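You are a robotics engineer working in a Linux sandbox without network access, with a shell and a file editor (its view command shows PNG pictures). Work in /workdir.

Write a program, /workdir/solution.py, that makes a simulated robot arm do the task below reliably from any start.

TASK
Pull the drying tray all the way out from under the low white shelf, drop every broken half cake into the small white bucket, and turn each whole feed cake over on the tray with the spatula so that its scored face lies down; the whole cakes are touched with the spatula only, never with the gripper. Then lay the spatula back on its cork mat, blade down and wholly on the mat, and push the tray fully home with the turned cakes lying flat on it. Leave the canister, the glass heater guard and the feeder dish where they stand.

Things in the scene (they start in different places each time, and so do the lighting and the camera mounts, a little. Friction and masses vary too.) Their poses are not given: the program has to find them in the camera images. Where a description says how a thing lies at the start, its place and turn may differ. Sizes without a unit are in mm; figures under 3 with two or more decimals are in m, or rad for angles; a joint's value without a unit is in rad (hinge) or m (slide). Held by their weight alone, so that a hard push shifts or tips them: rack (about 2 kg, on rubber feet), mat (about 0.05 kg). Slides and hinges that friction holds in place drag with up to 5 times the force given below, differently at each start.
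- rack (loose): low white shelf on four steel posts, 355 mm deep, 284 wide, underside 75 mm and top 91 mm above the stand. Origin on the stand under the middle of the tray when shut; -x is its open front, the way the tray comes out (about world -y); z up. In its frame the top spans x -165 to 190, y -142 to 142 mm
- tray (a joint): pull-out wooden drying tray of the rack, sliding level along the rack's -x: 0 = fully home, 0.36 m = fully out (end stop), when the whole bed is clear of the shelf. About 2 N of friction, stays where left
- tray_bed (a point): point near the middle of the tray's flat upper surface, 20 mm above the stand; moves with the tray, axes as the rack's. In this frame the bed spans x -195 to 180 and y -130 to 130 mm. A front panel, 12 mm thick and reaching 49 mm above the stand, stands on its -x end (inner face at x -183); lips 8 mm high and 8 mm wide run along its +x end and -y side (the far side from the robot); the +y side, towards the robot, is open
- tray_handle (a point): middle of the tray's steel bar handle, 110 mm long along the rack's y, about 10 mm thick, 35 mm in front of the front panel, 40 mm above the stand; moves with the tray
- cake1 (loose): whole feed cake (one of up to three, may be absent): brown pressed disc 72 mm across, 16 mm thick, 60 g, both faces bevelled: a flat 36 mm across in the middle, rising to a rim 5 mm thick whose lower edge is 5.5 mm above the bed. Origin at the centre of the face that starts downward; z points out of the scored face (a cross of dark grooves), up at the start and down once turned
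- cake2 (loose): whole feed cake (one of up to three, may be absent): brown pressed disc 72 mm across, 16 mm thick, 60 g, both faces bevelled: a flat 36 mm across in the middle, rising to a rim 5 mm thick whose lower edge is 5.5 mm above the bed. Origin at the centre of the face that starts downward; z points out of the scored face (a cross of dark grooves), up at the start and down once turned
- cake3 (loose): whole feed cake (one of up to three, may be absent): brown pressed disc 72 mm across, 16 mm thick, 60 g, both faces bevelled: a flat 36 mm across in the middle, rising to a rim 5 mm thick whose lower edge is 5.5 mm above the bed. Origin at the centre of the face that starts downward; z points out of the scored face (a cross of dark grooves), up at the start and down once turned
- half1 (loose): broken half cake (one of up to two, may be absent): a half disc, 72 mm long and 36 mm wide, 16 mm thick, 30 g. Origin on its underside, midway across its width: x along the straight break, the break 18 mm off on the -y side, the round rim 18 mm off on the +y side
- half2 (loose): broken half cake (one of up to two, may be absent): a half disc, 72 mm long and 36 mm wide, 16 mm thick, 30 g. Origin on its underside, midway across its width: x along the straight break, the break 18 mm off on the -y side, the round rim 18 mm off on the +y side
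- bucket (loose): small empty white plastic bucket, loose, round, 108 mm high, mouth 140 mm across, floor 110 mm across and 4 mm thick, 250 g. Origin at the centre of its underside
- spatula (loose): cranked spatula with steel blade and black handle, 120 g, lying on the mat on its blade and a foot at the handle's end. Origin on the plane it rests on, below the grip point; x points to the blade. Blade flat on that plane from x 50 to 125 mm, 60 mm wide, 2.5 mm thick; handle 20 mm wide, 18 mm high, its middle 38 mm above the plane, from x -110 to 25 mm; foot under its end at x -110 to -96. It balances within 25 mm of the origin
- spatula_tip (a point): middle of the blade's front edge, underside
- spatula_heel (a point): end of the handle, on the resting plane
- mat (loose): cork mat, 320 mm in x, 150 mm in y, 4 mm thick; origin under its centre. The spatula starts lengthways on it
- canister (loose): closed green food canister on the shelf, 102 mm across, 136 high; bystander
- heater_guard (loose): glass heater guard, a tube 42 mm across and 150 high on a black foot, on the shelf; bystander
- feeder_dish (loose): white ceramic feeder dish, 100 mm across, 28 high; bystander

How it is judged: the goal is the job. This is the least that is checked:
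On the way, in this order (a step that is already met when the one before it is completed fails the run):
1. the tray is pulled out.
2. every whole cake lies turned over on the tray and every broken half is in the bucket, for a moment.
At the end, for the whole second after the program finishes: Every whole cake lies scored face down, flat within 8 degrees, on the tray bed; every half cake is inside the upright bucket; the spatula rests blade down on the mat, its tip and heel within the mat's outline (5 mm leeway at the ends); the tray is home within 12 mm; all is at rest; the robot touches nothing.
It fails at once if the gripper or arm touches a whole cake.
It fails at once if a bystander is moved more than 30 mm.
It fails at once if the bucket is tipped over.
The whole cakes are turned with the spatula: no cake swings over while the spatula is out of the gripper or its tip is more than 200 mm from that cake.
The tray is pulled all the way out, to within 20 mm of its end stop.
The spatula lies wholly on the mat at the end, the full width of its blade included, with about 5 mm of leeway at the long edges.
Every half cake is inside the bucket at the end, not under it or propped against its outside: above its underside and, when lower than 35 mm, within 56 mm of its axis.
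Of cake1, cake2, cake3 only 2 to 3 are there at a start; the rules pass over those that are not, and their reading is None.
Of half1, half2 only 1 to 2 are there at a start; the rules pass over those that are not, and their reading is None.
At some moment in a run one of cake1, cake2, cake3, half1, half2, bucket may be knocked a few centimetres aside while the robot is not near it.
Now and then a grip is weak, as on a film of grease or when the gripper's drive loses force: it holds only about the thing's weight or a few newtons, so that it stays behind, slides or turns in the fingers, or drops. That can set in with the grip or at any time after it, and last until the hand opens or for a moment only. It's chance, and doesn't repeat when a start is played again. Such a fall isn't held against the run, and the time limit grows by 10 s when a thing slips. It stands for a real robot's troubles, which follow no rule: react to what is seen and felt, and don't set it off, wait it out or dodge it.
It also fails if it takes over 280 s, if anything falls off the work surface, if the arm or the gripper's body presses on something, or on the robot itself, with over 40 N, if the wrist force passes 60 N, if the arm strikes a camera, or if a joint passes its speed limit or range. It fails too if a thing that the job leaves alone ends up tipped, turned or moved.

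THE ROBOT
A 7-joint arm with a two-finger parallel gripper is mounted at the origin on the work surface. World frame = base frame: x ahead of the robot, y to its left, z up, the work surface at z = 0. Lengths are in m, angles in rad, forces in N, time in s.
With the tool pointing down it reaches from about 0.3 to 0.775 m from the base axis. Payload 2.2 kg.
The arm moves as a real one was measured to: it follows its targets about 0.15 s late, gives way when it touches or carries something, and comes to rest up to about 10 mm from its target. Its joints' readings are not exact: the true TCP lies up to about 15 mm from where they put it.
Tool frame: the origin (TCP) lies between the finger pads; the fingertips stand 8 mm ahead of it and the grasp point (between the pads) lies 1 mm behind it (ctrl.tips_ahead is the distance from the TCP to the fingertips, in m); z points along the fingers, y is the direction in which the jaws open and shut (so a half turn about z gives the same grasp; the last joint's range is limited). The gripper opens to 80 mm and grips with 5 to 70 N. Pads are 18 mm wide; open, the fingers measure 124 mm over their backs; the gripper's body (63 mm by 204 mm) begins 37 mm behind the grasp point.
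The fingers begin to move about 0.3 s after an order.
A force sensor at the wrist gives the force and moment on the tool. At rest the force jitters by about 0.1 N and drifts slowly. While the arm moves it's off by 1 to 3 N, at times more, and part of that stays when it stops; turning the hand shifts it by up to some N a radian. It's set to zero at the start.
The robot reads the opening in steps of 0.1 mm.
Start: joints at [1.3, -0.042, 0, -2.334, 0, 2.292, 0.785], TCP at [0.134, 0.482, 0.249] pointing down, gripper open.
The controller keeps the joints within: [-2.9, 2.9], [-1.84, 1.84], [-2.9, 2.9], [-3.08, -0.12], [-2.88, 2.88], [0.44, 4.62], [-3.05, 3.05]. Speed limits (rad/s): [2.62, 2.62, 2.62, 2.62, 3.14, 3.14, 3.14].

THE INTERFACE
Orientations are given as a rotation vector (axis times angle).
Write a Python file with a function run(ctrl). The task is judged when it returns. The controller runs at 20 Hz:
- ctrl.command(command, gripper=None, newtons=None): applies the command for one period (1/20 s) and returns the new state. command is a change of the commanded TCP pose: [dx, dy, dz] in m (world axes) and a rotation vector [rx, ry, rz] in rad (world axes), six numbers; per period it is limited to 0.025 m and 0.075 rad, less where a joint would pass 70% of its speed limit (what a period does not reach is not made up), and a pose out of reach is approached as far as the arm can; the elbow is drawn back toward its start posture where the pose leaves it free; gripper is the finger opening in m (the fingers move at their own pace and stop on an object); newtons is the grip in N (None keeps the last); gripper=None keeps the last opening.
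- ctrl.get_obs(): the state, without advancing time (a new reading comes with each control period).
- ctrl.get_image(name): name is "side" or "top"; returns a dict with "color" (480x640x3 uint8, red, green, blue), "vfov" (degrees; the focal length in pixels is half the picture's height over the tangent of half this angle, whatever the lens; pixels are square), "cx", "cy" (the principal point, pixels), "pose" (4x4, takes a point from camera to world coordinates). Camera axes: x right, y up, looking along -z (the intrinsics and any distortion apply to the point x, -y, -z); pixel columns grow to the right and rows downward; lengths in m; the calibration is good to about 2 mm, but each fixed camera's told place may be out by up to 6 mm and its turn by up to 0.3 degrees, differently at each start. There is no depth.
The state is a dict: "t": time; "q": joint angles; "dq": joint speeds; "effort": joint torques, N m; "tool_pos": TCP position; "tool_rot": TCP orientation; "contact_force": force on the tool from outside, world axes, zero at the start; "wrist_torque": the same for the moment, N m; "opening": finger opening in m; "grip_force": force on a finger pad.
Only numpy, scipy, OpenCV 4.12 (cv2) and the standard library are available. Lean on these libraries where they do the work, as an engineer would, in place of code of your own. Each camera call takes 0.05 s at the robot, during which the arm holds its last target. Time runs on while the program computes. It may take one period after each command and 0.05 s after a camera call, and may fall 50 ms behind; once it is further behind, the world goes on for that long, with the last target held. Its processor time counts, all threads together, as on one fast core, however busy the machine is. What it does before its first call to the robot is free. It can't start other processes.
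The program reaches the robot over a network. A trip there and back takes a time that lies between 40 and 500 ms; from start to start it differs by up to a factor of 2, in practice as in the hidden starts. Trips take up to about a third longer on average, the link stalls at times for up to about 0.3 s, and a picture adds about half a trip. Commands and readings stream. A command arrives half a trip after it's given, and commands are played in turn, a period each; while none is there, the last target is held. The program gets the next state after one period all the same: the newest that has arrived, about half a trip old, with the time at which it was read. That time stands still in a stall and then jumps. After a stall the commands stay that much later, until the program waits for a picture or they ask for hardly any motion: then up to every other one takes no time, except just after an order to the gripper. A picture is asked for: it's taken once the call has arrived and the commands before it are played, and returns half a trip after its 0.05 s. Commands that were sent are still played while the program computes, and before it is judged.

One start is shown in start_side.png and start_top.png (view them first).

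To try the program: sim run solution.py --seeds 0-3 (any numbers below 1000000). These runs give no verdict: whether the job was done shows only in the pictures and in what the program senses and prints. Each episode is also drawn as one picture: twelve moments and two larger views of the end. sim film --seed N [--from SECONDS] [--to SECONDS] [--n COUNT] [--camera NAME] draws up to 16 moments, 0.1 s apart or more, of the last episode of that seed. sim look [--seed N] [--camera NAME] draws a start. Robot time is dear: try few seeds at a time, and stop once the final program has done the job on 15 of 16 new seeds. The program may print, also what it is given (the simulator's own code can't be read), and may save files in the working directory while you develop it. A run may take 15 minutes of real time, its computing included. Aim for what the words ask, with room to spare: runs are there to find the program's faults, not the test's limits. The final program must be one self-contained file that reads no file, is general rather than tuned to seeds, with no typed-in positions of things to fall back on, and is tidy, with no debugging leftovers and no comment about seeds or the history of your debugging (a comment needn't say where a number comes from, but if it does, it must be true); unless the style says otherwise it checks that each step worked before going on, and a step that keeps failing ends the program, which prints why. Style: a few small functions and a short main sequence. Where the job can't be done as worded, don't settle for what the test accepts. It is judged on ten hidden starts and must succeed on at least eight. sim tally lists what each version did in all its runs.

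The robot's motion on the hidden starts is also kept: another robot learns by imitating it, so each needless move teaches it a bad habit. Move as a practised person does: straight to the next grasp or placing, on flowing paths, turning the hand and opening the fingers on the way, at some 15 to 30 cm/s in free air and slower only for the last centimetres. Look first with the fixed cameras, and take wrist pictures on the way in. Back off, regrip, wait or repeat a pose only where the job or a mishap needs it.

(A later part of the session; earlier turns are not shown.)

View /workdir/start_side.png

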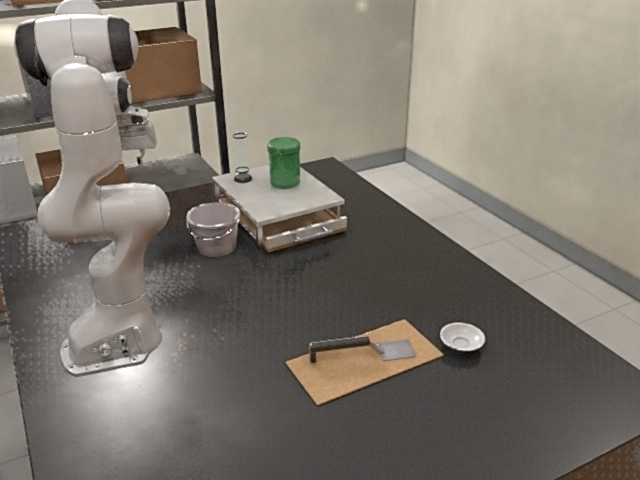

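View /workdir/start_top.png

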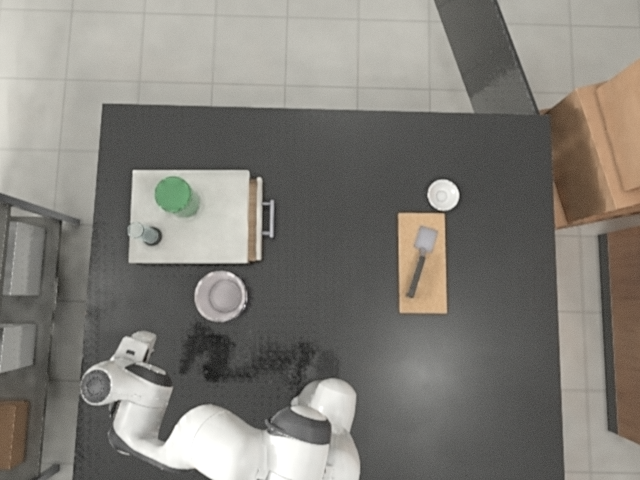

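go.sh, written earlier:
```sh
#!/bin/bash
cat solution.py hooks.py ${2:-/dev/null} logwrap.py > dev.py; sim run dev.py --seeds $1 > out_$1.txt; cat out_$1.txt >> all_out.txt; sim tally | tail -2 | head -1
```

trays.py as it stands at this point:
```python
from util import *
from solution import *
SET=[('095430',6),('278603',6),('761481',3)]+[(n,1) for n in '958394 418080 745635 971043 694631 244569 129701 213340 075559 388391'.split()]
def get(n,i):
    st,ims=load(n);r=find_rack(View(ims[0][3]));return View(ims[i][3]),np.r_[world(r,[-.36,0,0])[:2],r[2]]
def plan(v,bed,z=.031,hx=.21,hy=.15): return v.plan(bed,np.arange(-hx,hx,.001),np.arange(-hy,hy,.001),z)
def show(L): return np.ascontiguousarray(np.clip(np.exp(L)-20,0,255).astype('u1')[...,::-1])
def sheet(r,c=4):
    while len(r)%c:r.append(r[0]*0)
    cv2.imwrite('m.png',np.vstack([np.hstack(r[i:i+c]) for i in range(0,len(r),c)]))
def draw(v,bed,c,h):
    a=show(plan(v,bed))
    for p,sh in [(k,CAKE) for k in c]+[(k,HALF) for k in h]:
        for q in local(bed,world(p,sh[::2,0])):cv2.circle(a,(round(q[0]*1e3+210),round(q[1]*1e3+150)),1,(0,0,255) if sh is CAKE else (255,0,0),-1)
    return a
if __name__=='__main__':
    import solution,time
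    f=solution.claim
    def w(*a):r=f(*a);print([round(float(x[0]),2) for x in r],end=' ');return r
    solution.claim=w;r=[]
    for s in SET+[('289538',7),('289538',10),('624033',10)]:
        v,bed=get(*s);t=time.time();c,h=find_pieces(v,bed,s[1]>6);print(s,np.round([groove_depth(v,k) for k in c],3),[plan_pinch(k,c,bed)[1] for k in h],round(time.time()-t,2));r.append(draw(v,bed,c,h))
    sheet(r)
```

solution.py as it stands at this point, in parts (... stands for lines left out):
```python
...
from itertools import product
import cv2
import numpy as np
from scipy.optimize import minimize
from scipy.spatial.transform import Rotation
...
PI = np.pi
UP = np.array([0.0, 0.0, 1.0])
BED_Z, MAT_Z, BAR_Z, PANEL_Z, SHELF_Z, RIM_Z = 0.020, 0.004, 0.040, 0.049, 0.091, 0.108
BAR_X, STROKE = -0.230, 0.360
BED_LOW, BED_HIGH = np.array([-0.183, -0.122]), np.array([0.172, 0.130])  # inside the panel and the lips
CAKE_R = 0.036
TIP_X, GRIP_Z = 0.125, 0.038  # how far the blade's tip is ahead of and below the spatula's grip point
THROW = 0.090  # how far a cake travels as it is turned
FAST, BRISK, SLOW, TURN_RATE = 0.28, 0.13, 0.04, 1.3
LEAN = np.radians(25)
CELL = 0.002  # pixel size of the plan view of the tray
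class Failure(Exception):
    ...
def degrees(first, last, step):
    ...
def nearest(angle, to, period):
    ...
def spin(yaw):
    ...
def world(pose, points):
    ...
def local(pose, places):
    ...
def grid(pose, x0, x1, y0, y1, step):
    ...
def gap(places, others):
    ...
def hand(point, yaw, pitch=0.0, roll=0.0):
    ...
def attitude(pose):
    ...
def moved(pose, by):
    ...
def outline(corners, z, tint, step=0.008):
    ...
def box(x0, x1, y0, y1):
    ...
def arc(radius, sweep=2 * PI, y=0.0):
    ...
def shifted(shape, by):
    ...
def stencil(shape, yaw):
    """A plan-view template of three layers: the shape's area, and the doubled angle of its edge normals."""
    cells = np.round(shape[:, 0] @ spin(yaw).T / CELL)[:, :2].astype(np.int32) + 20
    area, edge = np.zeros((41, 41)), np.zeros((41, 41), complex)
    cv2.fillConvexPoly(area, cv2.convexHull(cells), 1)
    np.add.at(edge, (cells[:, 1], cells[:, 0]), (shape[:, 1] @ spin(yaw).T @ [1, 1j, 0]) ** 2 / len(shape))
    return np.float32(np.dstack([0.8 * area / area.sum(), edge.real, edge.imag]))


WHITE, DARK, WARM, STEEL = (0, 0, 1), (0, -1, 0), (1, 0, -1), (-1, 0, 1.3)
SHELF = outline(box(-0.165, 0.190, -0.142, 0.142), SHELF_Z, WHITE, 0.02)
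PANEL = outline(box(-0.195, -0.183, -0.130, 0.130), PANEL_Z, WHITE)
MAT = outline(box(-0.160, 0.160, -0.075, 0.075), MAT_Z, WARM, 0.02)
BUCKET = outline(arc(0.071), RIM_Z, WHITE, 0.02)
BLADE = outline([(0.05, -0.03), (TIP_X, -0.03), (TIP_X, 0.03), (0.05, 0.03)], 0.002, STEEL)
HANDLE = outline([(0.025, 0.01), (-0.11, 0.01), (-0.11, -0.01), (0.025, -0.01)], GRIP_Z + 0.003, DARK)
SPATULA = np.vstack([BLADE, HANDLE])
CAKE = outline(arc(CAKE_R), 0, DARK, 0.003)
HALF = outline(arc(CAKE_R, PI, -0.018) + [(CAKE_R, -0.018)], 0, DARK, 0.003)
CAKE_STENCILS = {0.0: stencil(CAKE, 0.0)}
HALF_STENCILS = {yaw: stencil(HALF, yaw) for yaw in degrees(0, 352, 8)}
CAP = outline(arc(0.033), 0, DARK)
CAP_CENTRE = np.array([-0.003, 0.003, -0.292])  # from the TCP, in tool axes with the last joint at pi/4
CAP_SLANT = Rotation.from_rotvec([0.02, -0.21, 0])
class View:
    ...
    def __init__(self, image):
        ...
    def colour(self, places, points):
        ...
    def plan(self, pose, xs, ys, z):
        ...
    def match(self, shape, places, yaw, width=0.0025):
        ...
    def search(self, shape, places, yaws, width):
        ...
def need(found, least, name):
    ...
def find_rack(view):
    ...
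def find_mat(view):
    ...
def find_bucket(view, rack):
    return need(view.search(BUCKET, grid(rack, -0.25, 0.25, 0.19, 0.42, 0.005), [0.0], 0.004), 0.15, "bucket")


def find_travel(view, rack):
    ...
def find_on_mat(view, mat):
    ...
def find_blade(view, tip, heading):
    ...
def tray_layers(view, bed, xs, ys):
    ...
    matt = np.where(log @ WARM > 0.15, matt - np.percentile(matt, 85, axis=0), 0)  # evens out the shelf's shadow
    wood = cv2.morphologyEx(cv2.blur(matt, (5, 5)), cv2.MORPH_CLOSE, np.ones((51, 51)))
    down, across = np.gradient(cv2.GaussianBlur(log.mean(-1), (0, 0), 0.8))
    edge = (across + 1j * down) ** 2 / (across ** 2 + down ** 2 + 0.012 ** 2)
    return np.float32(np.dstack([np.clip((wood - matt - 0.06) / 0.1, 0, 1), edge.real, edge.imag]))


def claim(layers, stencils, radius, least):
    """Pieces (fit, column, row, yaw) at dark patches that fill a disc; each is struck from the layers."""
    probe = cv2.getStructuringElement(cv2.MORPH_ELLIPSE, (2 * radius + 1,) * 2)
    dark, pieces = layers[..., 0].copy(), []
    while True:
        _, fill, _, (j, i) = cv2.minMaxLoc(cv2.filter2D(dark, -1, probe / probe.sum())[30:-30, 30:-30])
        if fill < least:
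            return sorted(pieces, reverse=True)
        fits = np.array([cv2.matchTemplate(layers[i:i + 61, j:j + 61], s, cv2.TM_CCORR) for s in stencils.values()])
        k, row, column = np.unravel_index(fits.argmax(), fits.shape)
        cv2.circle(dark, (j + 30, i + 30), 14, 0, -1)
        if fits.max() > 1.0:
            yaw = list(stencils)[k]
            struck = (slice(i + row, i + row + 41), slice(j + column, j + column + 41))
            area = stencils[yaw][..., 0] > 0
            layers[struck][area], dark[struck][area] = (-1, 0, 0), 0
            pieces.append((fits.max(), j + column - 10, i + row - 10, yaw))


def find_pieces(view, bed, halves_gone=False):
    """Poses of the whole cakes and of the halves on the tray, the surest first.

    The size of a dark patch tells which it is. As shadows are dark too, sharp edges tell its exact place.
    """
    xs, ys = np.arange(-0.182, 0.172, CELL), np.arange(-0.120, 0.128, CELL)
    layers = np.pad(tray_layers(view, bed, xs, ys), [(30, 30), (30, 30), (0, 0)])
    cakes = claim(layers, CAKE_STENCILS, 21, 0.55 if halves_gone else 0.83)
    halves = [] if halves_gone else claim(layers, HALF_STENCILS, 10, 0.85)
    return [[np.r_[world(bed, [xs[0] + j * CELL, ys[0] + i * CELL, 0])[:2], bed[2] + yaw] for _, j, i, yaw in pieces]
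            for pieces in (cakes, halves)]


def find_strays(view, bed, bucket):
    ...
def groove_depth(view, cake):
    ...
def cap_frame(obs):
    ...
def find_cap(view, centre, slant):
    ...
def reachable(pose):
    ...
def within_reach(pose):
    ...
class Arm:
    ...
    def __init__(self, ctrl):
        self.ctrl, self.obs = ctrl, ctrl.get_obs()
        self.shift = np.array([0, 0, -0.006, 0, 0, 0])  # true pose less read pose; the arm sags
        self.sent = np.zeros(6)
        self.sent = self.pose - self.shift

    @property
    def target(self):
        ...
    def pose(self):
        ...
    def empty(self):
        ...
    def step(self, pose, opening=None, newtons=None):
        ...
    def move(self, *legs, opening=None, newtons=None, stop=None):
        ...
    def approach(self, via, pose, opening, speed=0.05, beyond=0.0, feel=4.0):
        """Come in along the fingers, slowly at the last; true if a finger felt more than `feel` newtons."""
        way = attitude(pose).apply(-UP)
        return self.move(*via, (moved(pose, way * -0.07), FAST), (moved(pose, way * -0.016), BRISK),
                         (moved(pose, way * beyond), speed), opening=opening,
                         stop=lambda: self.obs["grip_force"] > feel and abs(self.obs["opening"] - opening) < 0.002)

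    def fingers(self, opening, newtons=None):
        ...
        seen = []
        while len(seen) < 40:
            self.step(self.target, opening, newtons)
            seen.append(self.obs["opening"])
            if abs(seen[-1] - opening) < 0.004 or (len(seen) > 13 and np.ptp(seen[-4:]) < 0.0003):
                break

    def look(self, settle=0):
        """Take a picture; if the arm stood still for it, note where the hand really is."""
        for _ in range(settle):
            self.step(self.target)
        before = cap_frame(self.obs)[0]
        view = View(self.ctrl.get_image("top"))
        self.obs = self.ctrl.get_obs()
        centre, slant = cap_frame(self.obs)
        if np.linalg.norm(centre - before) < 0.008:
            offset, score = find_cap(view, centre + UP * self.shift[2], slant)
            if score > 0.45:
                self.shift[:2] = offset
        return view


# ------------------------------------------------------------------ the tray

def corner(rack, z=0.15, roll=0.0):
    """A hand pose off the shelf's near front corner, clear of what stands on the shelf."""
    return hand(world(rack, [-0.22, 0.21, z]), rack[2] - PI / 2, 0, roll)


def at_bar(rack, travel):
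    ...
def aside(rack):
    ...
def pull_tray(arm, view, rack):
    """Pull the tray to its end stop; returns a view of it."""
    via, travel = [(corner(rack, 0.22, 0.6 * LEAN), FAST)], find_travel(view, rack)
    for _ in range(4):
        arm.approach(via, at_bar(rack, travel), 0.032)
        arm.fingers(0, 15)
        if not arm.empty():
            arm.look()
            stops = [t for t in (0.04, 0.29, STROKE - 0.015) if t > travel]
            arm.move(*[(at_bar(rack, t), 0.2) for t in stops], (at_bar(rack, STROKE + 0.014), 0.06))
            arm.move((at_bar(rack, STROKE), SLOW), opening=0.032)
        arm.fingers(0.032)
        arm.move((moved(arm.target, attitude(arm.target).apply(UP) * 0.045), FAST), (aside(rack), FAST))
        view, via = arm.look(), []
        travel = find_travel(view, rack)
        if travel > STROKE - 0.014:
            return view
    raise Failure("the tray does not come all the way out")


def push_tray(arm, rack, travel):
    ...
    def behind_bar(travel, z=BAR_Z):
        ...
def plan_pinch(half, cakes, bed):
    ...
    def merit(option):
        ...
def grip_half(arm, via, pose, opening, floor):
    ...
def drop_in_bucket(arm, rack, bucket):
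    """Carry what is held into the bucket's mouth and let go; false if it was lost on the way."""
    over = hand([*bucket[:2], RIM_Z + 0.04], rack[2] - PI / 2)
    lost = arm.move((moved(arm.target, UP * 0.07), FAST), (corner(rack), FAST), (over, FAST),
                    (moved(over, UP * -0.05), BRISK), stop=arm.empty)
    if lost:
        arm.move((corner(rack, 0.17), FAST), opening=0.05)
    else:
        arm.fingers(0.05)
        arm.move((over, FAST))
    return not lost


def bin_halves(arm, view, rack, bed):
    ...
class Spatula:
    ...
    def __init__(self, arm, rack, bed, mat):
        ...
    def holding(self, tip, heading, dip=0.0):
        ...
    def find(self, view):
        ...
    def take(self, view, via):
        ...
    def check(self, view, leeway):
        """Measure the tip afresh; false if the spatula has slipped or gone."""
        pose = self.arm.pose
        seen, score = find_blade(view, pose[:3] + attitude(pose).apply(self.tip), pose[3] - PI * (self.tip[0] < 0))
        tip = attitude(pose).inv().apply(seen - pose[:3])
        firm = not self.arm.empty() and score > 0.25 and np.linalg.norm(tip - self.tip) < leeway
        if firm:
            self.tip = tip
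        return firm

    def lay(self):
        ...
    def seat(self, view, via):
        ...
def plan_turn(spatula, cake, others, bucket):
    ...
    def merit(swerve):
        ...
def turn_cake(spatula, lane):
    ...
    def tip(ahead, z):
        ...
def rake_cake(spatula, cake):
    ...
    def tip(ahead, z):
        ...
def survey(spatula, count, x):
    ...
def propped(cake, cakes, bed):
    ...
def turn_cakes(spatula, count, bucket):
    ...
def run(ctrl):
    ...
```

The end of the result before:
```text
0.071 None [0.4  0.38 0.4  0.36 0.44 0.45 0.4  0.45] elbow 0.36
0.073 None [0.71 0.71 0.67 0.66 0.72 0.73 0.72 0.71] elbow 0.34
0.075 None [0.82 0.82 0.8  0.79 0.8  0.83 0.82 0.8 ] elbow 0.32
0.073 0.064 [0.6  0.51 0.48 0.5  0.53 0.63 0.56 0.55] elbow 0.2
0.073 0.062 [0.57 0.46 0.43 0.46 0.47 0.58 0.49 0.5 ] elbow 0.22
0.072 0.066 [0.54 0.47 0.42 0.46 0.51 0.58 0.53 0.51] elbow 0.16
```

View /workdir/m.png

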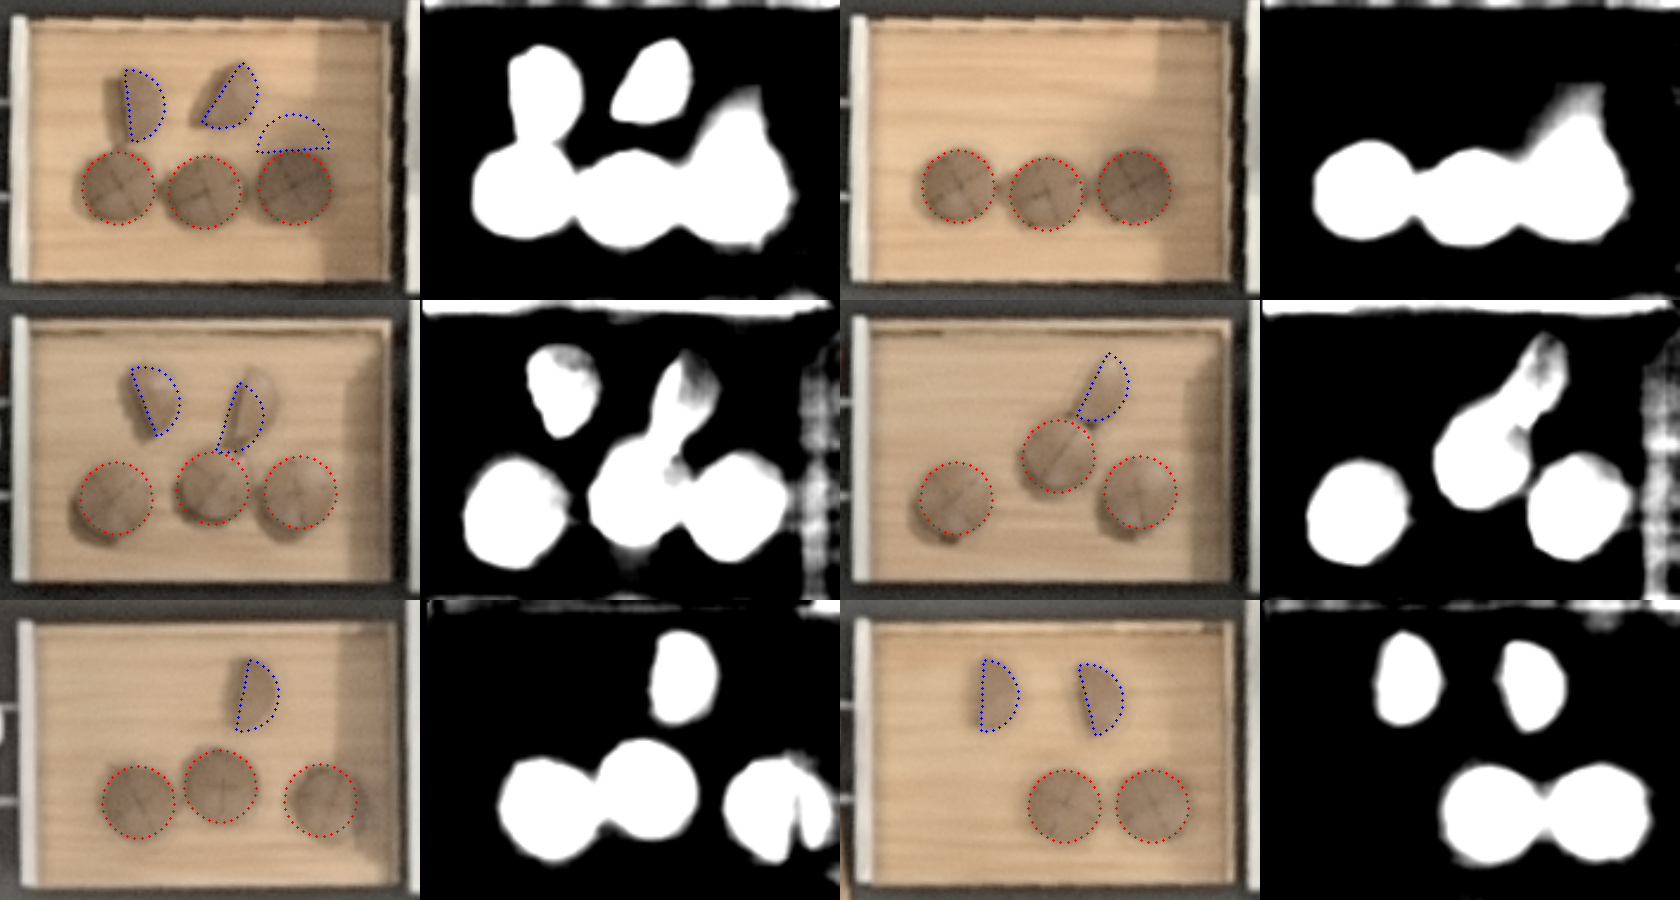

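```bash
cd /workdir; python3 - <<'E'
s=open('solution.py').read()
def rep(a,b):
    global s
    assert s.count(a)==1,a
    s=s.replace(a,b)
rep("arc(0.071)","arc(0.075)")
rep("[0.0], 0.004), 0.15, \"bucket\")","[0.0], 0.004), 0.45, \"bucket\")")
a=s.index("def claim");b=s.index("def find_pieces")
s=s[:a]+'''def claim(layers, stencils, radius, least):
    """Pieces (sharpness, column, row, yaw) at dark patches that fill a disc; each is struck from the layers."""
    probe = cv2.getStructuringElement(cv2.MORPH_ELLIPSE, (2 * radius + 1,) * 2)
    dark, pieces = layers[..., 0].copy(), []
    while True:
        _, fill, _, (j, i) = cv2.minMaxLoc(cv2.filter2D(dark, -1, probe / probe.sum())[32:-32, 32:-32])
        if fill < least:
            return sorted(pieces, reverse=True)
        cv2.circle(dark, (j + 32, i + 32), 14, 0, -1)
        fits = np.array([cv2.matchTemplate(layers[i:i + 65, j:j + 65], s, cv2.TM_CCORR) for s in stencils.values()])
        k, row, column = np.unravel_index(fits.argmax(), fits.shape)
        yaw, window = list(stencils)[k], np.s_[i + row:i + row + 45, j + column:j + column + 45]
        sharpness = np.sum(layers[window][..., 1:] * stencils[yaw][..., 1:])
        if sharpness > 0.33:
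            area = cv2.dilate(stencils[yaw][..., 0], np.ones((3, 3))) > 0
            layers[window][area], dark[window][area] = (-1, 0, 0), 0
            pieces.append((sharpness, j + column - 10, i + row - 10, yaw))


'''+s[b:]
rep("astype(np.int32) + 20","astype(np.int32) + 22");rep("np.zeros((41, 41)), np.zeros((41, 41), complex)","np.zeros((45, 45)), np.zeros((45, 45), complex)")
rep("[(30, 30), (30, 30), (0, 0)]","[(32, 32), (32, 32), (0, 0)]");rep("HALF_STENCILS, 10, 0.85","HALF_STENCILS, 10, 0.72")
a=s.index("    def look");b=s.index("# ------------------------------------------------------------------ the tray")
s=s[:a]+'''    def look(self, settle=0):
        """Take a picture; unless the arm was on the move, note in it where the hand really is."""
        for _ in range(settle):
            self.step(self.target)
        read, before = self.pose - self.shift, cap_frame(self.obs)[0]
        view = View(self.ctrl.get_image("top"))
        self.obs = self.ctrl.get_obs()
        after, slant = cap_frame(self.obs)
        if np.linalg.norm(after - before) < 0.015:
            offset, score = find_cap(view, 0.4 * before + 0.6 * after + UP * self.shift[2], slant)
            if score > 0.45:
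                self.shift[:2] = offset
        self.pictured = 0.4 * (read + self.shift) + 0.6 * self.pose  # the picture falls between two readings
        return view


'''+s[b:]
rep("        self.sent = self.pose - self.shift\n","        self.sent = self.pose - self.shift\n        self.pictured = self.pose\n")
rep("        pose = self.arm.pose\n        seen","        pose = self.arm.pictured\n        seen")
rep('''        way = attitude(pose).apply(-UP)
''','''        way = attitude(pose).apply(-UP)
        pose = moved(pose, spin(np.arctan2(pose[1], pose[0]))[:, 0] * 0.005)  # friction holds a sinking hand short
''')
rep("via, travel = [(corner(rack, 0.22, 0.6 * LEAN), FAST)],","via, travel = [(hand(world(rack, [-0.24, 0.15, 0.21]), rack[2] - PI / 2, 0, LEAN), FAST)],")
rep("def corner(rack, z=0.15, roll=0.0):","def corner(rack, z=0.15):");rep("rack[2] - PI / 2, 0, roll)","rack[2] - PI / 2)")
open('solution.py','w').write(s)
E
sed -i "s/SET+\[('289538',7),('289538',10),('624033',10)\]/SET+[('733552',2),('733552',9),('646412',2),('646412',4)]/;s/s\[1\]>6/False/" trays.py; python3 trays.py; ./go.sh 3-8; cat out_3-8.txt | grep -v "find_bucket\|drawn\| find (" | cut -c1-170
```

```text
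[0.78, 0.74, 0.62] [0.67] ('095430', 6) [0.031 0.035 0.041] [0.064] 0.09
[0.93, 0.88, 0.83] [0.77] ('278603', 6) [0.041 0.037 0.032] [0.064] 0.09
[0.77, 0.76] [0.65] ('761481', 3) [0.052 0.038] [0.064] 0.08
[0.78, 0.69, 0.67] [0.62] ('958394', 1) [0.044 0.042 0.04 ] [0.064] 0.09
[0.78, 0.7, 0.67] [0.62] ('418080', 1) [0.046 0.045 0.047] [0.064] 0.09
[0.79, 0.74, 0.64] [0.73] ('745635', 1) [0.032 0.026 0.012] [0.064] 0.08
[0.65, 0.64, 0.59] [0.76] ('971043', 1) [0.03  0.035 0.043] [0.064] 0.09
[0.82, 0.66] [0.77, 0.69] ('694631', 1) [0.048 0.042] [0.064, 0.064] 0.17
[0.78, 0.66, 0.64] [0.78, 0.65] ('244569', 1) [0.054 0.054 0.038] [0.064, 0.064] 0.18
[0.81, 0.67] [0.72, 0.63] ('129701', 1) [0.026 0.031] [0.064, 0.064] 0.17
[0.82, 0.74, 0.71] [0.78, 0.76] ('213340', 1) [0.061 0.051 0.059] [0.064, 0.064] 0.17
[0.71, 0.56, 0.5] [0.68, 0.57] ('075559', 1) [0.039 0.049 0.046] [0.064, 0.064] 0.18
[0.72, 0.7, 0.64] [0.73] ('388391', 1) [0.029 0.039 0.037] [0.064] 0.12
[0.75, 0.75, 0.69] [0.81, 0.76, 0.39] version 8, dev.py: 6 runs, on seeds 3-8; peak wrist force 20 N, highest fall 72 mm, largest shift of a thing to be left alone 198 mm
seed 3: ran (54.73 s, 0.24 s of it while the program computed)
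  peaks (forces smoothed over 0.04 s; joint_speed as a share of its limit): {'wrist_N': 12.46, 'joint_speed': 0.49}
  printed:
    0.0 find_cap ([1, -2] 0.746)
    0.0 find_travel 0.003
    3.9 approach False at [551, 31, 45, 12, 23, 426] err [-7, 0, 5, -1, 23, -10] F [0.2 0.3 0.2] op 32.0
    4.9 find_cap ([2, 1] 0.729)
    9.8 find_travel 0.361
    9.8 claim [(0.91, -14, 44), (0.88, 88, 52), (0.77, -102, 46)]
    9.8 claim [(0.67, 40, -58)]
    9.8 plan_pinch ([612, -55, 467] 0.064)
    12.6 approach True at [610, -53, 31, 467, 8, 19] err [-7, 2, 11, 1, 8, 19] F [-2.6  0.4  5.9] op 64.0
    14.0 grip_half shift [2, 1, -9] at [614, -55, 27, 470, 5, 2] err [2, 0, -3, 4, 5, 2] F [ 0.1 -0.5  1.3] op 35.4
    14.2 find_cap ([2, -1] 0.799)
    18.6 drop_in_bucket True
    19.0 claim [(0.92, -14, 44), (0.9, 88, 52), (0.83, -102, 46)]
    19.0 claim []
    19.0 find_on_mat [442, -438, -39]
    19.0 find_on_mat [442, -438, -39]
    22.9 approach False at [441, -435, 48, -46, 18, 5] err [-5, 7, 6, -7, 18, 5] F [-0.3 -0.3 -0.6] op 50.0
    24.0 find_cap ([4, -2] 0.771)
    24.0 take (True [122, 0, -38]) at [445, -437, 43, -33, 8, 12] err [-3, 5, 1, 6, 8, 12] F [-2.8  2.8  5.8] op 19.7
    26.0 find_cap ([4, -3] 0.826)
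    26.0 claim [(0.91, -14, 44), (0.9, 88, 52), (0.83, -100, 46)]
    26.0 groove_depth 0.035
    26.0 groove_depth 0.044
    26.0 groove_depth 0.039
    26.0 find_blade ([0, -2, 0] 0.450)
    26.0 check (True [122, -2, -38])
    26.0 plan_turn ([510, -196, 13] 0.008)
    30.2 turn_cake None
    31.5 find_cap ([3, -2] 0.825)
    31.5 claim [(0.92, -14, 44), (0.91, -92, -42), (0.87, 88, 52)]
    31.5 groove_depth 0.007
    31.5 groove_depth 0.043
    31.5 groove_depth 0.041
    31.5 find_blade ([-4, 0, 0] 0.468)
    31.5 check (True [119, -2, -38])
    31.5 plan_turn ([511, -110, 153] 0.008)
    35.7 turn_cake None
    37.2 find_cap ([3, -1] 0.816)
    37.2 claim [(0.88, 88, 52), (0.88, -2, -44), (0.83, -92, -42)]
    37.2 groove_depth 0.004
    37.2 groove_depth 0.007
    37.2 groove_depth 0.046
    37.2 find_blade ([0, -1, 0] 0.464)
    37.2 check (True [119, -3, -38])
    37.2 plan_turn ([501, -9, 13] 0.008)
    41.4 turn_cake None
    42.7 find_cap ([1, -1] 0.813)
    42.7 claim [(0.92, 96, -38), (0.86, -2, -44), (0.85, -92, -42)]
    42.7 groove_depth 0.005
    42.7 groove_depth 0.005
    42.7 groove_depth 0.007
    47.0 lay None
    53.3 find_travel 0.002
    53.3 find_on_mat [442, -437, -187]
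    LOG data/run_21251711235.pkl
seed 4: ran (78.15 s, 0.23 s of it while the program computed)
  peaks (forces smoothed over 0.04 s; joint_speed as a share of its limit): {'wrist_N': 20.21, 'joint_speed': 0.56}
  printed:
    0.0 find_cap ([-1, 1] 0.784)
    0.0 find_travel 0.035
    3.8 approach False at [601, 111, 46, -80, 21, 424] err [-8, -1, 6, -3, 21, -12] F [0.1 0.8 0.1] op 32.0
    5.0 find_cap ([-5, 5] 0.772)
    9.7 find_travel 0.360
    9.7 claim [(0.81, 4, 54), (0.73, 100, 58), (0.65, -92, 52)]
    9.7 claim [(0.76, 50, -48)]
    9.7 plan_pinch ([649, 63, 237] 0.064)
    12.4 approach True at [646, 64, 31, 237, 16, 16] err [-8, 1, 10, -1, 16, 16] F [-0.7  0.5  1.1] op 64.0
    13.8 grip_half shift [-5, 5, -9] at [649, 64, 28, 240, 10, 6] err [0, 1, -2, 3, 10, 6] F [-0.1  0.7  0.2] op 35.1
    14.1 find_cap ([-5, 2] 0.783)
    17.9 drop_in_bucket True
    18.1 claim [(0.79, 4, 54), (0.72, -92, 52), (0.71, 100, 58)]
    18.1 claim []
    18.1 find_on_mat [521, -307, 3051]
    18.1 find_on_mat [521, -307, 3051]
    21.6 approach False at [519, -305, 48, -97, 22, -5] err [-7, 5, 6, -6, 22, -5] F [-0.6  0.1  0.3] op 50.0
    22.7 find_cap ([-4, 4] 0.808)
    22.7 take (True [-125, 0, -41]) at [522, -304, 44, -91, 12, 9] err [-4, 4, 2, -1, 12, 9] F [-4.   2.8  6.9] op 19.6
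    26.5 find_cap ([-2, 4] 0.825)
    26.5 claim [(0.78, 4, 54), (0.75, -92, 52), (0.68, 100, 58)]
    26.5 groove_depth 0.040
    26.5 groove_depth 0.042
    26.5 groove_depth 0.036
    26.5 find_blade ([-14, 5, 0] 0.495)
    26.5 check (False [-125, 0, -41])
    30.1 lay None
    33.5 find_on_mat [482, -320, -44]
    33.5 find_on_mat [482, -320, -44]
    37.0 approach False at [480, -317, 60, -49, 25, -7] err [-7, 6, 18, -5, 25, -7] F [ 0.2  0.5 -0.3] op 50.0
    38.5 find_cap ([-4, 4] 0.808)
    38.5 take (True [127, 0, -39]) at [480, -318, 44, -51, 11, 10] err [-4, 4, 2, -6, 11, 10] F [-0.7  0.5  1.4] op 19.5
    40.6 find_cap ([-3, 4] 0.827)
    40.6 claim [(0.76, -92, 52), (0.76, 4, 54), (0.7, 100, 58)]
    40.6 groove_depth 0.037
    40.6 groove_depth 0.041
    40.6 groove_depth 0.035
    40.6 find_blade ([1, 0, 0] 0.498)
    40.6 check (True [128, 0, -39])
    40.6 plan_turn ([538, -71, -77] 0.008)
    44.9 turn_cake None
    46.2 find_cap ([-4, 3] 0.822)
    46.2 claim [(0.86, -88, -36), (0.77, 4, 54), (0.72, 100, 58)]
    46.2 groove_depth 0.010
    46.2 groove_depth 0.037
    46.2 groove_depth 0.033
    46.2 find_blade ([-1, -1, 0] 0.550)
    46.2 check (True [127, -1, -39])
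    46.2 plan_turn ([543, 25, -77] 0.008)
    50.5 turn_cake None
    51.9 claim [(0.84, 2, -36), (0.83, -86, -36), (0.72, 100, 58)]
    51.9 groove_depth 0.007
    51.9 groove_depth 0.007
    51.9 groove_depth 0.029
    51.9 find_blade ([-2, -1, 0] 0.541)
    51.9 check (True [125, -3, -39])
    51.9 plan_turn ([547, 121, -77] 0.008)
    56.1 turn_cake None
    57.5 claim [(0.87, 2, -36), (0.84, -86, -36), (0.8, 106, -34)]
    57.5 groove_depth 0.008
    57.5 groove_depth 0.006
    57.5 groove_depth 0.010
    61.9 lay None
    68.4 find_travel 0.014
    72.6 find_travel 0.014
    76.8 find_travel 0.014
    Stopped: the tray does not go home
    LOG data/run_21275388534.pkl
seed 5: ran (82.06 s, 0.42 s of it while the program computed)
  peaks (forces smoothed over 0.04 s; joint_speed as a share of its limit): {'wrist_N': 13.81, 'joint_speed': 0.47}
  printed:
    0.0 find_cap ([2, 2] 0.765)
    0.0 find_travel 0.002
    3.6 approach False at [561, 167, 48, -37, 23, 420] err [-8, -4, 8, 2, 23, -17] F [-0.2 -0.2 -0.4] op 32.0
    4.8 find_cap ([-1, 5] 0.755)
    9.8 find_travel 0.358
    9.8 claim [(0.76, 6, 48), (0.75, -98, 40), (0.63, 94, 52)]
    9.8 claim [(0.71, -66, -48)]
    9.8 plan_pinch ([605, -27, 276] 0.064)
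    12.2 approach True at [603, -25, 29, 273, 11, 21] err [-7, 2, 9, -2, 11, 21] F [ 0.5 -0.2  1.4] op 64.0
    13.6 grip_half shift [-1, 5, -7] at [607, -25, 27, 275, 5, 13] err [2, 1, -3, -1, 5, 13] F [ 0.3 -0.3  0.7] op 35.8
    13.8 find_cap ([-1, 4] 0.775)
    17.8 drop_in_bucket True
    18.1 claim [(0.75, 6, 46), (0.75, -98, 40), (0.69, 96, 52)]
    18.1 claim []
    18.1 find_on_mat [441, -310, -158]
    18.1 find_on_mat [441, -310, -158]
    21.6 approach False at [439, -308, 48, -166, 22, -5] err [-6, 5, 6, -7, 22, -5] F [-0.2 -0.6  0.2] op 50.0
    22.7 find_cap ([0, 4] 0.803)
    22.7 take (True [124, 0, -38]) at [443, -309, 43, -161, 10, 10] err [-3, 4, 1, -3, 10, 10] F [-2.6  2.   6.7] op 19.6
    24.8 find_cap ([1, 4] 0.822)
    24.8 claim [(0.78, -96, 42), (0.7, 6, 46), (0.63, 94, 56)]
    24.8 groove_depth 0.041
    24.8 groove_depth 0.045
    24.8 groove_depth 0.032
    24.8 find_blade ([3, -5, 0] 0.460)
    24.8 check (True [127, -5, -38])
    24.8 plan_turn ([514, -53, -39] 0.008)
    29.1 turn_cake None
    30.4 claim [(0.73, 6, 48), (0.73, -102, -50), (0.62, 94, 56)]
    30.4 groove_depth 0.007
    30.4 groove_depth 0.039
    30.4 groove_depth 0.033
    30.4 find_blade ([-12, 3, 0] 0.447)
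    30.4 check (False [127, -5, -38])
    33.9 lay None
    36.9 find_on_mat [431, -297, -184]
    36.9 find_on_mat [431, -297, -184]
    40.4 approach False at [429, -293, 60, -190, 24, -7] err [-6, 6, 18, -5, 24, -7] F [-0.2 -0.3 -0. ] op 50.0
    41.9 find_cap ([0, 4] 0.810)
    41.9 take (True [126, 0, -38]) at [430, -295, 44, -192, 12, 9] err [-4, 5, 2, -7, 12, 9] F [-3.1  2.   7.8] op 19.6
    43.9 find_cap ([1, 4] 0.823)
    43.9 claim [(0.73, 6, 46), (0.66, -106, -44), (0.65, 94, 56)]
    43.9 groove_depth 0.007
    43.9 groove_depth 0.035
    43.9 groove_depth 0.032
    43.9 find_blade ([3, -5, 0] 0.463)
    43.9 check (True [130, -5, -38])
    43.9 plan_turn ([514, 49, -39] 0.008)
    48.6 turn_cake None
    49.8 find_cap ([0, 4] 0.796)
    49.8 claim [(0.72, -104, -50), (0.71, 12, -42), (0.64, 96, 52)]
    49.8 groove_depth 0.006
    49.8 groove_depth 0.010
    49.8 groove_depth 0.031
    49.8 find_blade ([-10, 1, 0] 0.447)
    49.8 check (False [130, -5, -38])
    53.8 lay None
    56.9 find_on_mat [431, -296, -185]
    56.9 find_on_mat [431, -296, -185]
    60.3 approach False at [429, -294, 50, -191, 23, -7] err [-6, 5, 8, -6, 23, -7] F [ 0.5 -0.5  0.4] op 50.0
    61.5 find_cap ([0, 5] 0.802)
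    61.5 take (True [125, 0, -38]) at [432, -293, 44, -194, 12, 8] err [-4, 5, 2, -9, 12, 8] F [-3.4  2.1  7.7] op 19.6
    63.5 find_cap ([2, 4] 0.826)
    63.5 claim [(0.7, 12, -42), (0.7, -102, -50), (0.64, 94, 56)]
    63.5 groove_depth 0.006
    63.5 groove_depth 0.009
    63.5 groove_depth 0.032
    63.5 find_blade ([1, -2, 0] 0.435)
    63.5 check (True [126, -2, -38])
    63.5 plan_turn ([507, 137, -39] 0.008)
    68.5 turn_cake None
    69.8 claim [(0.72, -102, -50), (0.71, 12, -42), (0.69, 110, -36)]
    69.8 groove_depth 0.006
    69.8 groove_depth 0.007
    69.8 groove_depth 0.012
    74.2 lay None
    80.6 find_travel -0.000
    80.6 find_on_mat [432, -299, -193]
    LOG data/run_21294445720.pkl
seed 6: ran (71.48 s, 0.3 s of it while the program computed)
  peaks (forces smoothed over 0.04 s; joint_speed as a share of its limit): {'wrist_N': 14.05, 'joint_speed': 0.49}
  printed:
    0.0 find_cap ([-4, -3] 0.679)
    0.0 find_travel 0.021
    3.8 approach False at [602, 102, 52, -15, 22, 419] err [-9, -4, 12, 2, 22, -17] F [-0.4  0.1 -0. ] op 32.0
    5.2 find_cap ([-1, 4] 0.755)
    10.0 find_travel 0.358
    10.0 claim [(0.79, -80, 46), (0.78, 4, 32), (0.67, 110, 50)]
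    10.0 claim [(0.75, 42, -58)]
    10.0 plan_pinch ([663, 38, 157] 0.064)
    12.8 approach True at [660, 39, 31, 158, 16, 18] err [-8, 1, 11, 0, 16, 18] F [-2.3  0.1  6.5] op 64.0
    14.3 grip_half shift [-1, 4, -9] at [664, 39, 28, 160, 7, 9] err [1, 1, -2, 2, 7, 9] F [ 0.2 -0.7  0.8] op 35.3
    14.6 find_cap ([-2, 1] 0.772)
    18.8 drop_in_bucket True
    19.1 claim [(0.72, 14, 34), (0.7, -58, 44), (0.64, 114, 50)]
    19.1 claim []
    19.1 find_on_mat [431, -395, 91]
    19.1 find_on_mat [431, -395, 91]
    23.1 approach False at [429, -392, 54, 85, 25, 2] err [-6, 6, 12, -7, 25, 2] F [-0.1 -0.7 -0.2] op 50.0
    24.4 find_cap ([3, 0] 0.775)
    24.4 take (True [119, 0, -39]) at [437, -394, 43, 92, 6, 14] err [-3, 5, 1, 1, 6, 14] F [-2.9  2.2  6.4] op 19.5
    26.6 find_cap ([2, -1] 0.801)
    26.6 claim [(0.71, 12, 30), (0.7, -60, 44), (0.69, 106, 48)]
    26.6 groove_depth 0.045
    26.6 groove_depth 0.024
    26.6 groove_depth 0.019
    26.6 find_blade ([-1, 0, 0] 0.481)
    26.6 check (True [118, 0, -39])
    26.6 plan_turn ([559, -63, -17] 0.008)
    31.0 turn_cake None
    32.3 find_cap ([-3, 0] 0.797)
    32.3 claim [(0.85, -64, -38), (0.8, 14, 30), (0.71, 110, 50)]
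    32.3 groove_depth 0.007
    32.3 groove_depth 0.024
    32.3 groove_depth 0.033
    32.3 find_blade ([0, -4, 0] 0.463)
    32.3 check (True [118, -3, -39])
    32.3 plan_turn ([574, 11, -17] 0.008)
    36.4 turn_cake None
    38.1 claim [(0.8, 8, -72), (0.74, -62, -36), (0.67, 110, 50)]
    38.1 groove_depth 0.007
    38.1 groove_depth 0.007
    38.1 groove_depth 0.033
    38.1 find_blade ([-8, 0, 0] 0.460)
    38.1 check (False [118, -3, -39])
    42.4 lay None
    45.5 find_on_mat [448, -401, 116]
    45.5 find_on_mat [448, -401, 116]
    49.1 approach False at [446, -398, 58, 115, 26, 1] err [-6, 7, 16, -2, 26, 1] F [ 0.  -0.1 -0.2] op 50.0
    50.5 find_cap ([3, 0] 0.791)
    50.5 take (True [119, 0, -39]) at [454, -399, 44, 112, 5, 14] err [-3, 5, 2, -5, 5, 14] F [-3.   2.7  7.1] op 19.5
    52.7 find_cap ([2, -1] 0.800)
    52.7 claim [(0.81, 8, -74), (0.71, -62, -38), (0.67, 106, 46)]
    52.7 groove_depth 0.008
    52.7 groove_depth 0.006
    52.7 groove_depth 0.018
    52.7 find_blade ([-2, 1, 0] 0.483)
    52.7 check (True [116, 1, -39])
    52.7 plan_turn ([560, 103, -17] 0.008)
    57.7 turn_cake None
    59.0 find_cap ([-3, 0] 0.794)
    59.0 claim [(0.8, 8, -74), (0.74, -62, -36), (0.62, 110, -44)]
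    59.0 groove_depth 0.009
    59.0 groove_depth 0.006
    59.0 groove_depth 0.008
    63.5 lay None
    70.0 find_travel 0.001
    70.0 find_on_mat [448, -405, 118]
    LOG data/run_21270689421.pkl
seed 7: ran (81.93 s, 0.99 s of it while the program computed)
  peaks (forces smoothed over 0.04 s; joint_speed as a share of its limit): {'wrist_N': 17.21, 'joint_speed': 0.53}
  printed:
    0.0 find_cap ([-2, -3] 0.622)
    0.0 find_travel 0.007
    3.7 approach False at [559, 107, 48, -41, 23, 421] err [-8, -3, 8, 2, 23, -15] F [-0.1 -0.5 -0.6] op 32.0
    4.9 find_cap ([-1, 4] 0.757)
    9.8 find_travel 0.359
    9.8 claim [(0.62, -88, 34), (0.6, 86, 46), (0.56, -4, 40)]
    9.8 claim [(0.71, -54, -52)]
    9.8 plan_pinch ([606, -70, -566] 0.064)
    12.5 approach True at [604, -68, 29, -560, 18, -5] err [-7, 2, 14, 6, 18, -5] F [-1.  -0.5  0.6] op 64.0
    14.0 grip_half shift [-1, 4, -7] at [610, -69, 27, -560, 3, 0] err [3, 1, -3, 6, 3, 0] F [ 0.2 -0.2  1. ] op 35.4
    14.4 find_cap ([0, 2] 0.791)
    18.6 drop_in_bucket True
    18.8 claim [(0.71, -88, 34), (0.63, -4, 40), (0.58, 88, 46)]
    18.8 claim []
    18.8 find_on_mat [446, -392, -223]
    18.8 find_on_mat [446, -392, -223]
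    22.7 approach False at [443, -389, 52, -228, 23, -4] err [-6, 7, 10, -5, 23, -4] F [ 0.2 -0.4 -0.9] op 50.0
    24.0 find_cap ([2, 2] 0.784)
    24.0 take (True [123, 0, -37]) at [449, -391, 43, -219, 10, 9] err [-3, 4, 1, 4, 10, 9] F [-1.  -0.3  1.4] op 19.9
    26.1 find_cap ([2, 1] 0.820)
    26.1 claim [(0.74, -86, 36), (0.64, 90, 48), (0.56, -2, 42)]
    26.1 groove_depth 0.028
    26.1 groove_depth 0.034
    26.1 groove_depth 0.032
    26.1 find_blade ([-4, 2, 0] 0.472)
    26.1 check (True [119, 2, -38])
    26.1 plan_turn ([517, -98, -42] 0.008)
    30.5 turn_cake None
    31.8 find_cap ([1, 1] 0.808)
    31.8 claim [(0.74, -92, -58), (0.63, -20, 74), (0.61, 90, 46)]
    31.8 groove_depth 0.005
    31.8 groove_depth 0.035
    31.8 groove_depth 0.033
    31.8 find_blade ([-3, -2, 0] 0.510)
    31.8 check (True [116, 0, -38])
    31.8 plan_turn ([482, -31, -42] 0.008)
    36.0 turn_cake None
    37.2 find_cap ([0, 1] 0.807)
    37.2 claim [(0.82, -86, -82), (0.76, 90, 34), (0.68, -20, 54)]
    37.2 groove_depth 0.004
    37.2 groove_depth 0.022
    37.2 groove_depth 0.039
    37.2 find_blade ([-24, 1, 0] 0.503)
    37.2 check (False [116, 0, -38])
    39.2 lay None
    41.9 find_on_mat None
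    41.9 find_on_mat None
    45.6 approach False at [587, -218, 53, -29, 24, -15] err [-8, 3, 15, -3, 24, -15] F [-0.2 -1.3  0.1] op 50.0
    47.2 find_cap ([1, 3] 0.786)
    47.2 take (False [125, 0, -35]) at [591, -205, 37, -19, 21, 8] err [-5, 15, -1, 7, 21, 8] F [-2.4  8.5 -0.4] op 10.9
    51.0 lay None
    53.9 find_on_mat [428, -359, -218]
    53.9 find_on_mat [428, -359, -218]
    57.2 approach False at [426, -356, 52, -224, 24, -7] err [-6, 6, 10, -6, 24, -7] F [-0.  -1.6  0.1] op 50.0
    58.6 find_cap ([3, 1] 0.805)
    58.6 take (False [123, 0, -39]) at [428, -369, 44, -221, 7, -6] err [-6, -5, 2, -3, 7, -6] F [-3.4 -6.9  1.7] op 11.5
    61.7 lay None
    64.8 find_on_mat [445, -364, -200]
    64.8 find_on_mat [445, -364, -200]
    68.3 approach False at [443, -362, 49, -207, 23, -6] err [-6, 5, 7, -7, 23, -6] F [-0.1 -0.6  0.3] op 50.0
    69.4 find_cap ([3, 2] 0.801)
    69.4 take (False [125, 0, -40]) at [445, -362, 45, -208, 10, 7] err [-3, 5, 3, -8, 10, 7] F [-0.3 -1.4  1. ] op 0.4
    70.0 lay None
    72.8 find_on_mat [415, -396, -235]
    72.8 find_on_mat [415, -396, -235]
    76.4 approach False at [413, -394, 48, -242, 23, -5] err [-5, 6, 6, -7, 23, -5] F [-1.3 -1.1  0.6] op 50.0
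    77.5 find_cap ([3, 3] 0.795)
    77.5 take (False [126, 0, -32]) at [419, -378, 39, -223, 20, 28] err [1, 21, -3, 12, 20, 28] F [ 1.  11.4  0. ] op 10.8
    80.5 lay None
    Stopped: cannot get hold of the spatula
    LOG data/run_21352590614.pkl
seed 8: ran (81.77 s, 0.55 s of it while the program computed)
  peaks (forces smoothed over 0.04 s; joint_speed as a share of its limit): {'wrist_N': 11.97, 'joint_speed': 0.55}
  printed:
    0.0 find_cap ([2, 0] 0.735)
    0.0 find_travel 0.018
    3.9 approach False at [549, 63, 52, 44, 26, 422] err [-8, -4, 12, 3, 26, -15] F [ 0.9  0.1 -0.7] op 32.0
    5.2 find_cap ([1, 2] 0.717)
    10.0 find_travel 0.360
    10.0 claim [(0.85, 96, 54), (0.82, -84, 44)]
    10.0 claim [(0.76, -48, -50), (0.62, 42, -56)]
    10.0 plan_pinch ([609, -92, -483] 0.064)
    12.7 approach True at [606, -90, 30, -477, 19, -1] err [-7, 2, 13, 6, 19, -1] F [-0.9  1.   1.5] op 64.0
    14.2 grip_half shift [1, 2, -8] at [612, -90, 27, -476, 4, 0] err [3, 2, -3, 7, 4, 0] F [0.  1.8 1.6] op 35.3
    14.6 find_cap ([2, 0] 0.796)
    18.9 drop_in_bucket True
    19.1 claim [(0.89, 96, 54), (0.86, -84, 44)]
    19.1 claim [(0.62, 38, -54)]
    19.1 plan_pinch ([609, -6, 495] 0.064)
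    22.9 approach True at [607, -5, 29, 483, 19, 1] err [-7, 1, 13, -12, 19, 1] F [-2.5  0.5  6.4] op 64.0
    24.4 grip_half shift [2, 0, -8] at [611, -4, 28, 488, 4, 3] err [2, 2, -2, -6, 4, 3] F [-0.4  0.8  2.4] op 36.0
    24.7 find_cap ([2, 0] 0.785)
    26.6 drop_in_bucket False
    26.9 claim [(0.86, 96, 54), (0.85, -84, 44)]
    26.9 claim [(0.66, 40, -56)]
    26.9 plan_pinch ([611, -4, 495] 0.064)
    29.8 approach True at [609, -3, 28, 480, 19, 0] err [-7, 1, 10, -14, 19, 0] F [-0.8  0.4  0.9] op 64.0
    31.2 grip_half shift [2, 0, -8] at [613, -3, 28, 480, 8, -2] err [2, 1, -2, -15, 8, -2] F [-0.3  0.6  2.3] op 35.6
    31.4 find_cap ([2, 0] 0.787)
    35.4 drop_in_bucket True
    35.6 claim [(0.87, 96, 54), (0.85, -84, 44)]
    35.6 claim []
    35.6 find_on_mat [433, -369, 3166]
    35.6 find_on_mat [433, -369, 3166]
    39.3 approach False at [431, -367, 48, 16, 22, 2] err [-5, 6, 6, -8, 22, 2] F [-0.3  0.4  0.1] op 50.0
    40.5 find_cap ([3, 0] 0.792)
    40.5 take (True [-127, 0, -40]) at [435, -368, 43, 25, 7, 12] err [-3, 4, 1, 1, 7, 12] F [-2.8  2.9  6.3] op 19.6
    44.3 find_cap ([3, 0] 0.819)
    44.3 claim [(0.88, 96, 54), (0.83, -84, 44)]
    44.3 groove_depth 0.040
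    44.3 groove_depth 0.067
    44.3 find_blade ([-10, 7, 0] 0.535)
    44.3 check (True [-116, -5, -40])
    44.3 plan_turn ([516, -132, 41] 0.008)
    48.6 turn_cake None
    49.9 claim [(0.88, -60, -58), (0.87, 96, 54)]
    49.9 groove_depth 0.005
    49.9 groove_depth 0.058
    49.9 find_blade ([-7, -3, 0] 0.525)
    49.9 check (False [-116, -5, -40])
    53.7 lay None
    57.1 find_on_mat [434, -350, -122]
    57.1 find_on_mat [434, -350, -122]
    60.3 approach False at [432, -348, 48, -129, 23, -5] err [-6, 5, 6, -7, 23, -5] F [-0.3  0.8 -0.4] op 50.0
    61.6 find_cap ([3, 1] 0.794)
    61.6 take (True [126, 0, -39]) at [434, -347, 45, -134, 13, 7] err [-4, 5, 3, -12, 13, 7] F [-4.4  3.2  7.9] op 19.5
    63.5 find_cap ([3, 0] 0.829)
    63.5 claim [(0.89, -60, -58), (0.87, 96, 54)]
    63.5 groove_depth 0.005
    63.5 groove_depth 0.064
    63.5 find_blade ([3, 3, 0] 0.546)
    63.5 check (True [129, 3, -39])
    63.5 plan_turn ([499, 48, 41] 0.008)
    68.5 turn_cake None
    69.8 find_cap ([1, 0] 0.814)
    69.8 claim [(0.88, -60, -58), (0.85, 94, -36)]
    69.8 groove_depth 0.006
    69.8 groove_depth 0.008
    73.9 lay None
    80.3 find_travel 0.001
    80.3 find_on_mat [445, -349, -137]
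    LOG data/run_21404306400.pkl
6 run
Traceback (most recent call last):
  File "/workdir/trays.py", line 22, in <module>
    v,bed=get(*s);t=time.time();c,h=find_pieces(v,bed,False);print(s,np.round([groove_depth(v,k) for k in c],3),[plan_pinch(k,c,bed)[1] for k in h],round(time.time()-t,2));r.append(draw(v,bed,c,h))
                                                                                                                 ~~~~~~~~~~^^^^^^^^^
  File "/workdir/solution.py", line 461, in plan_pinch
    raise Failure("there is no room for the fingers beside a half cake")
solution.Failure: there is no room for the fingers beside a half cake
```

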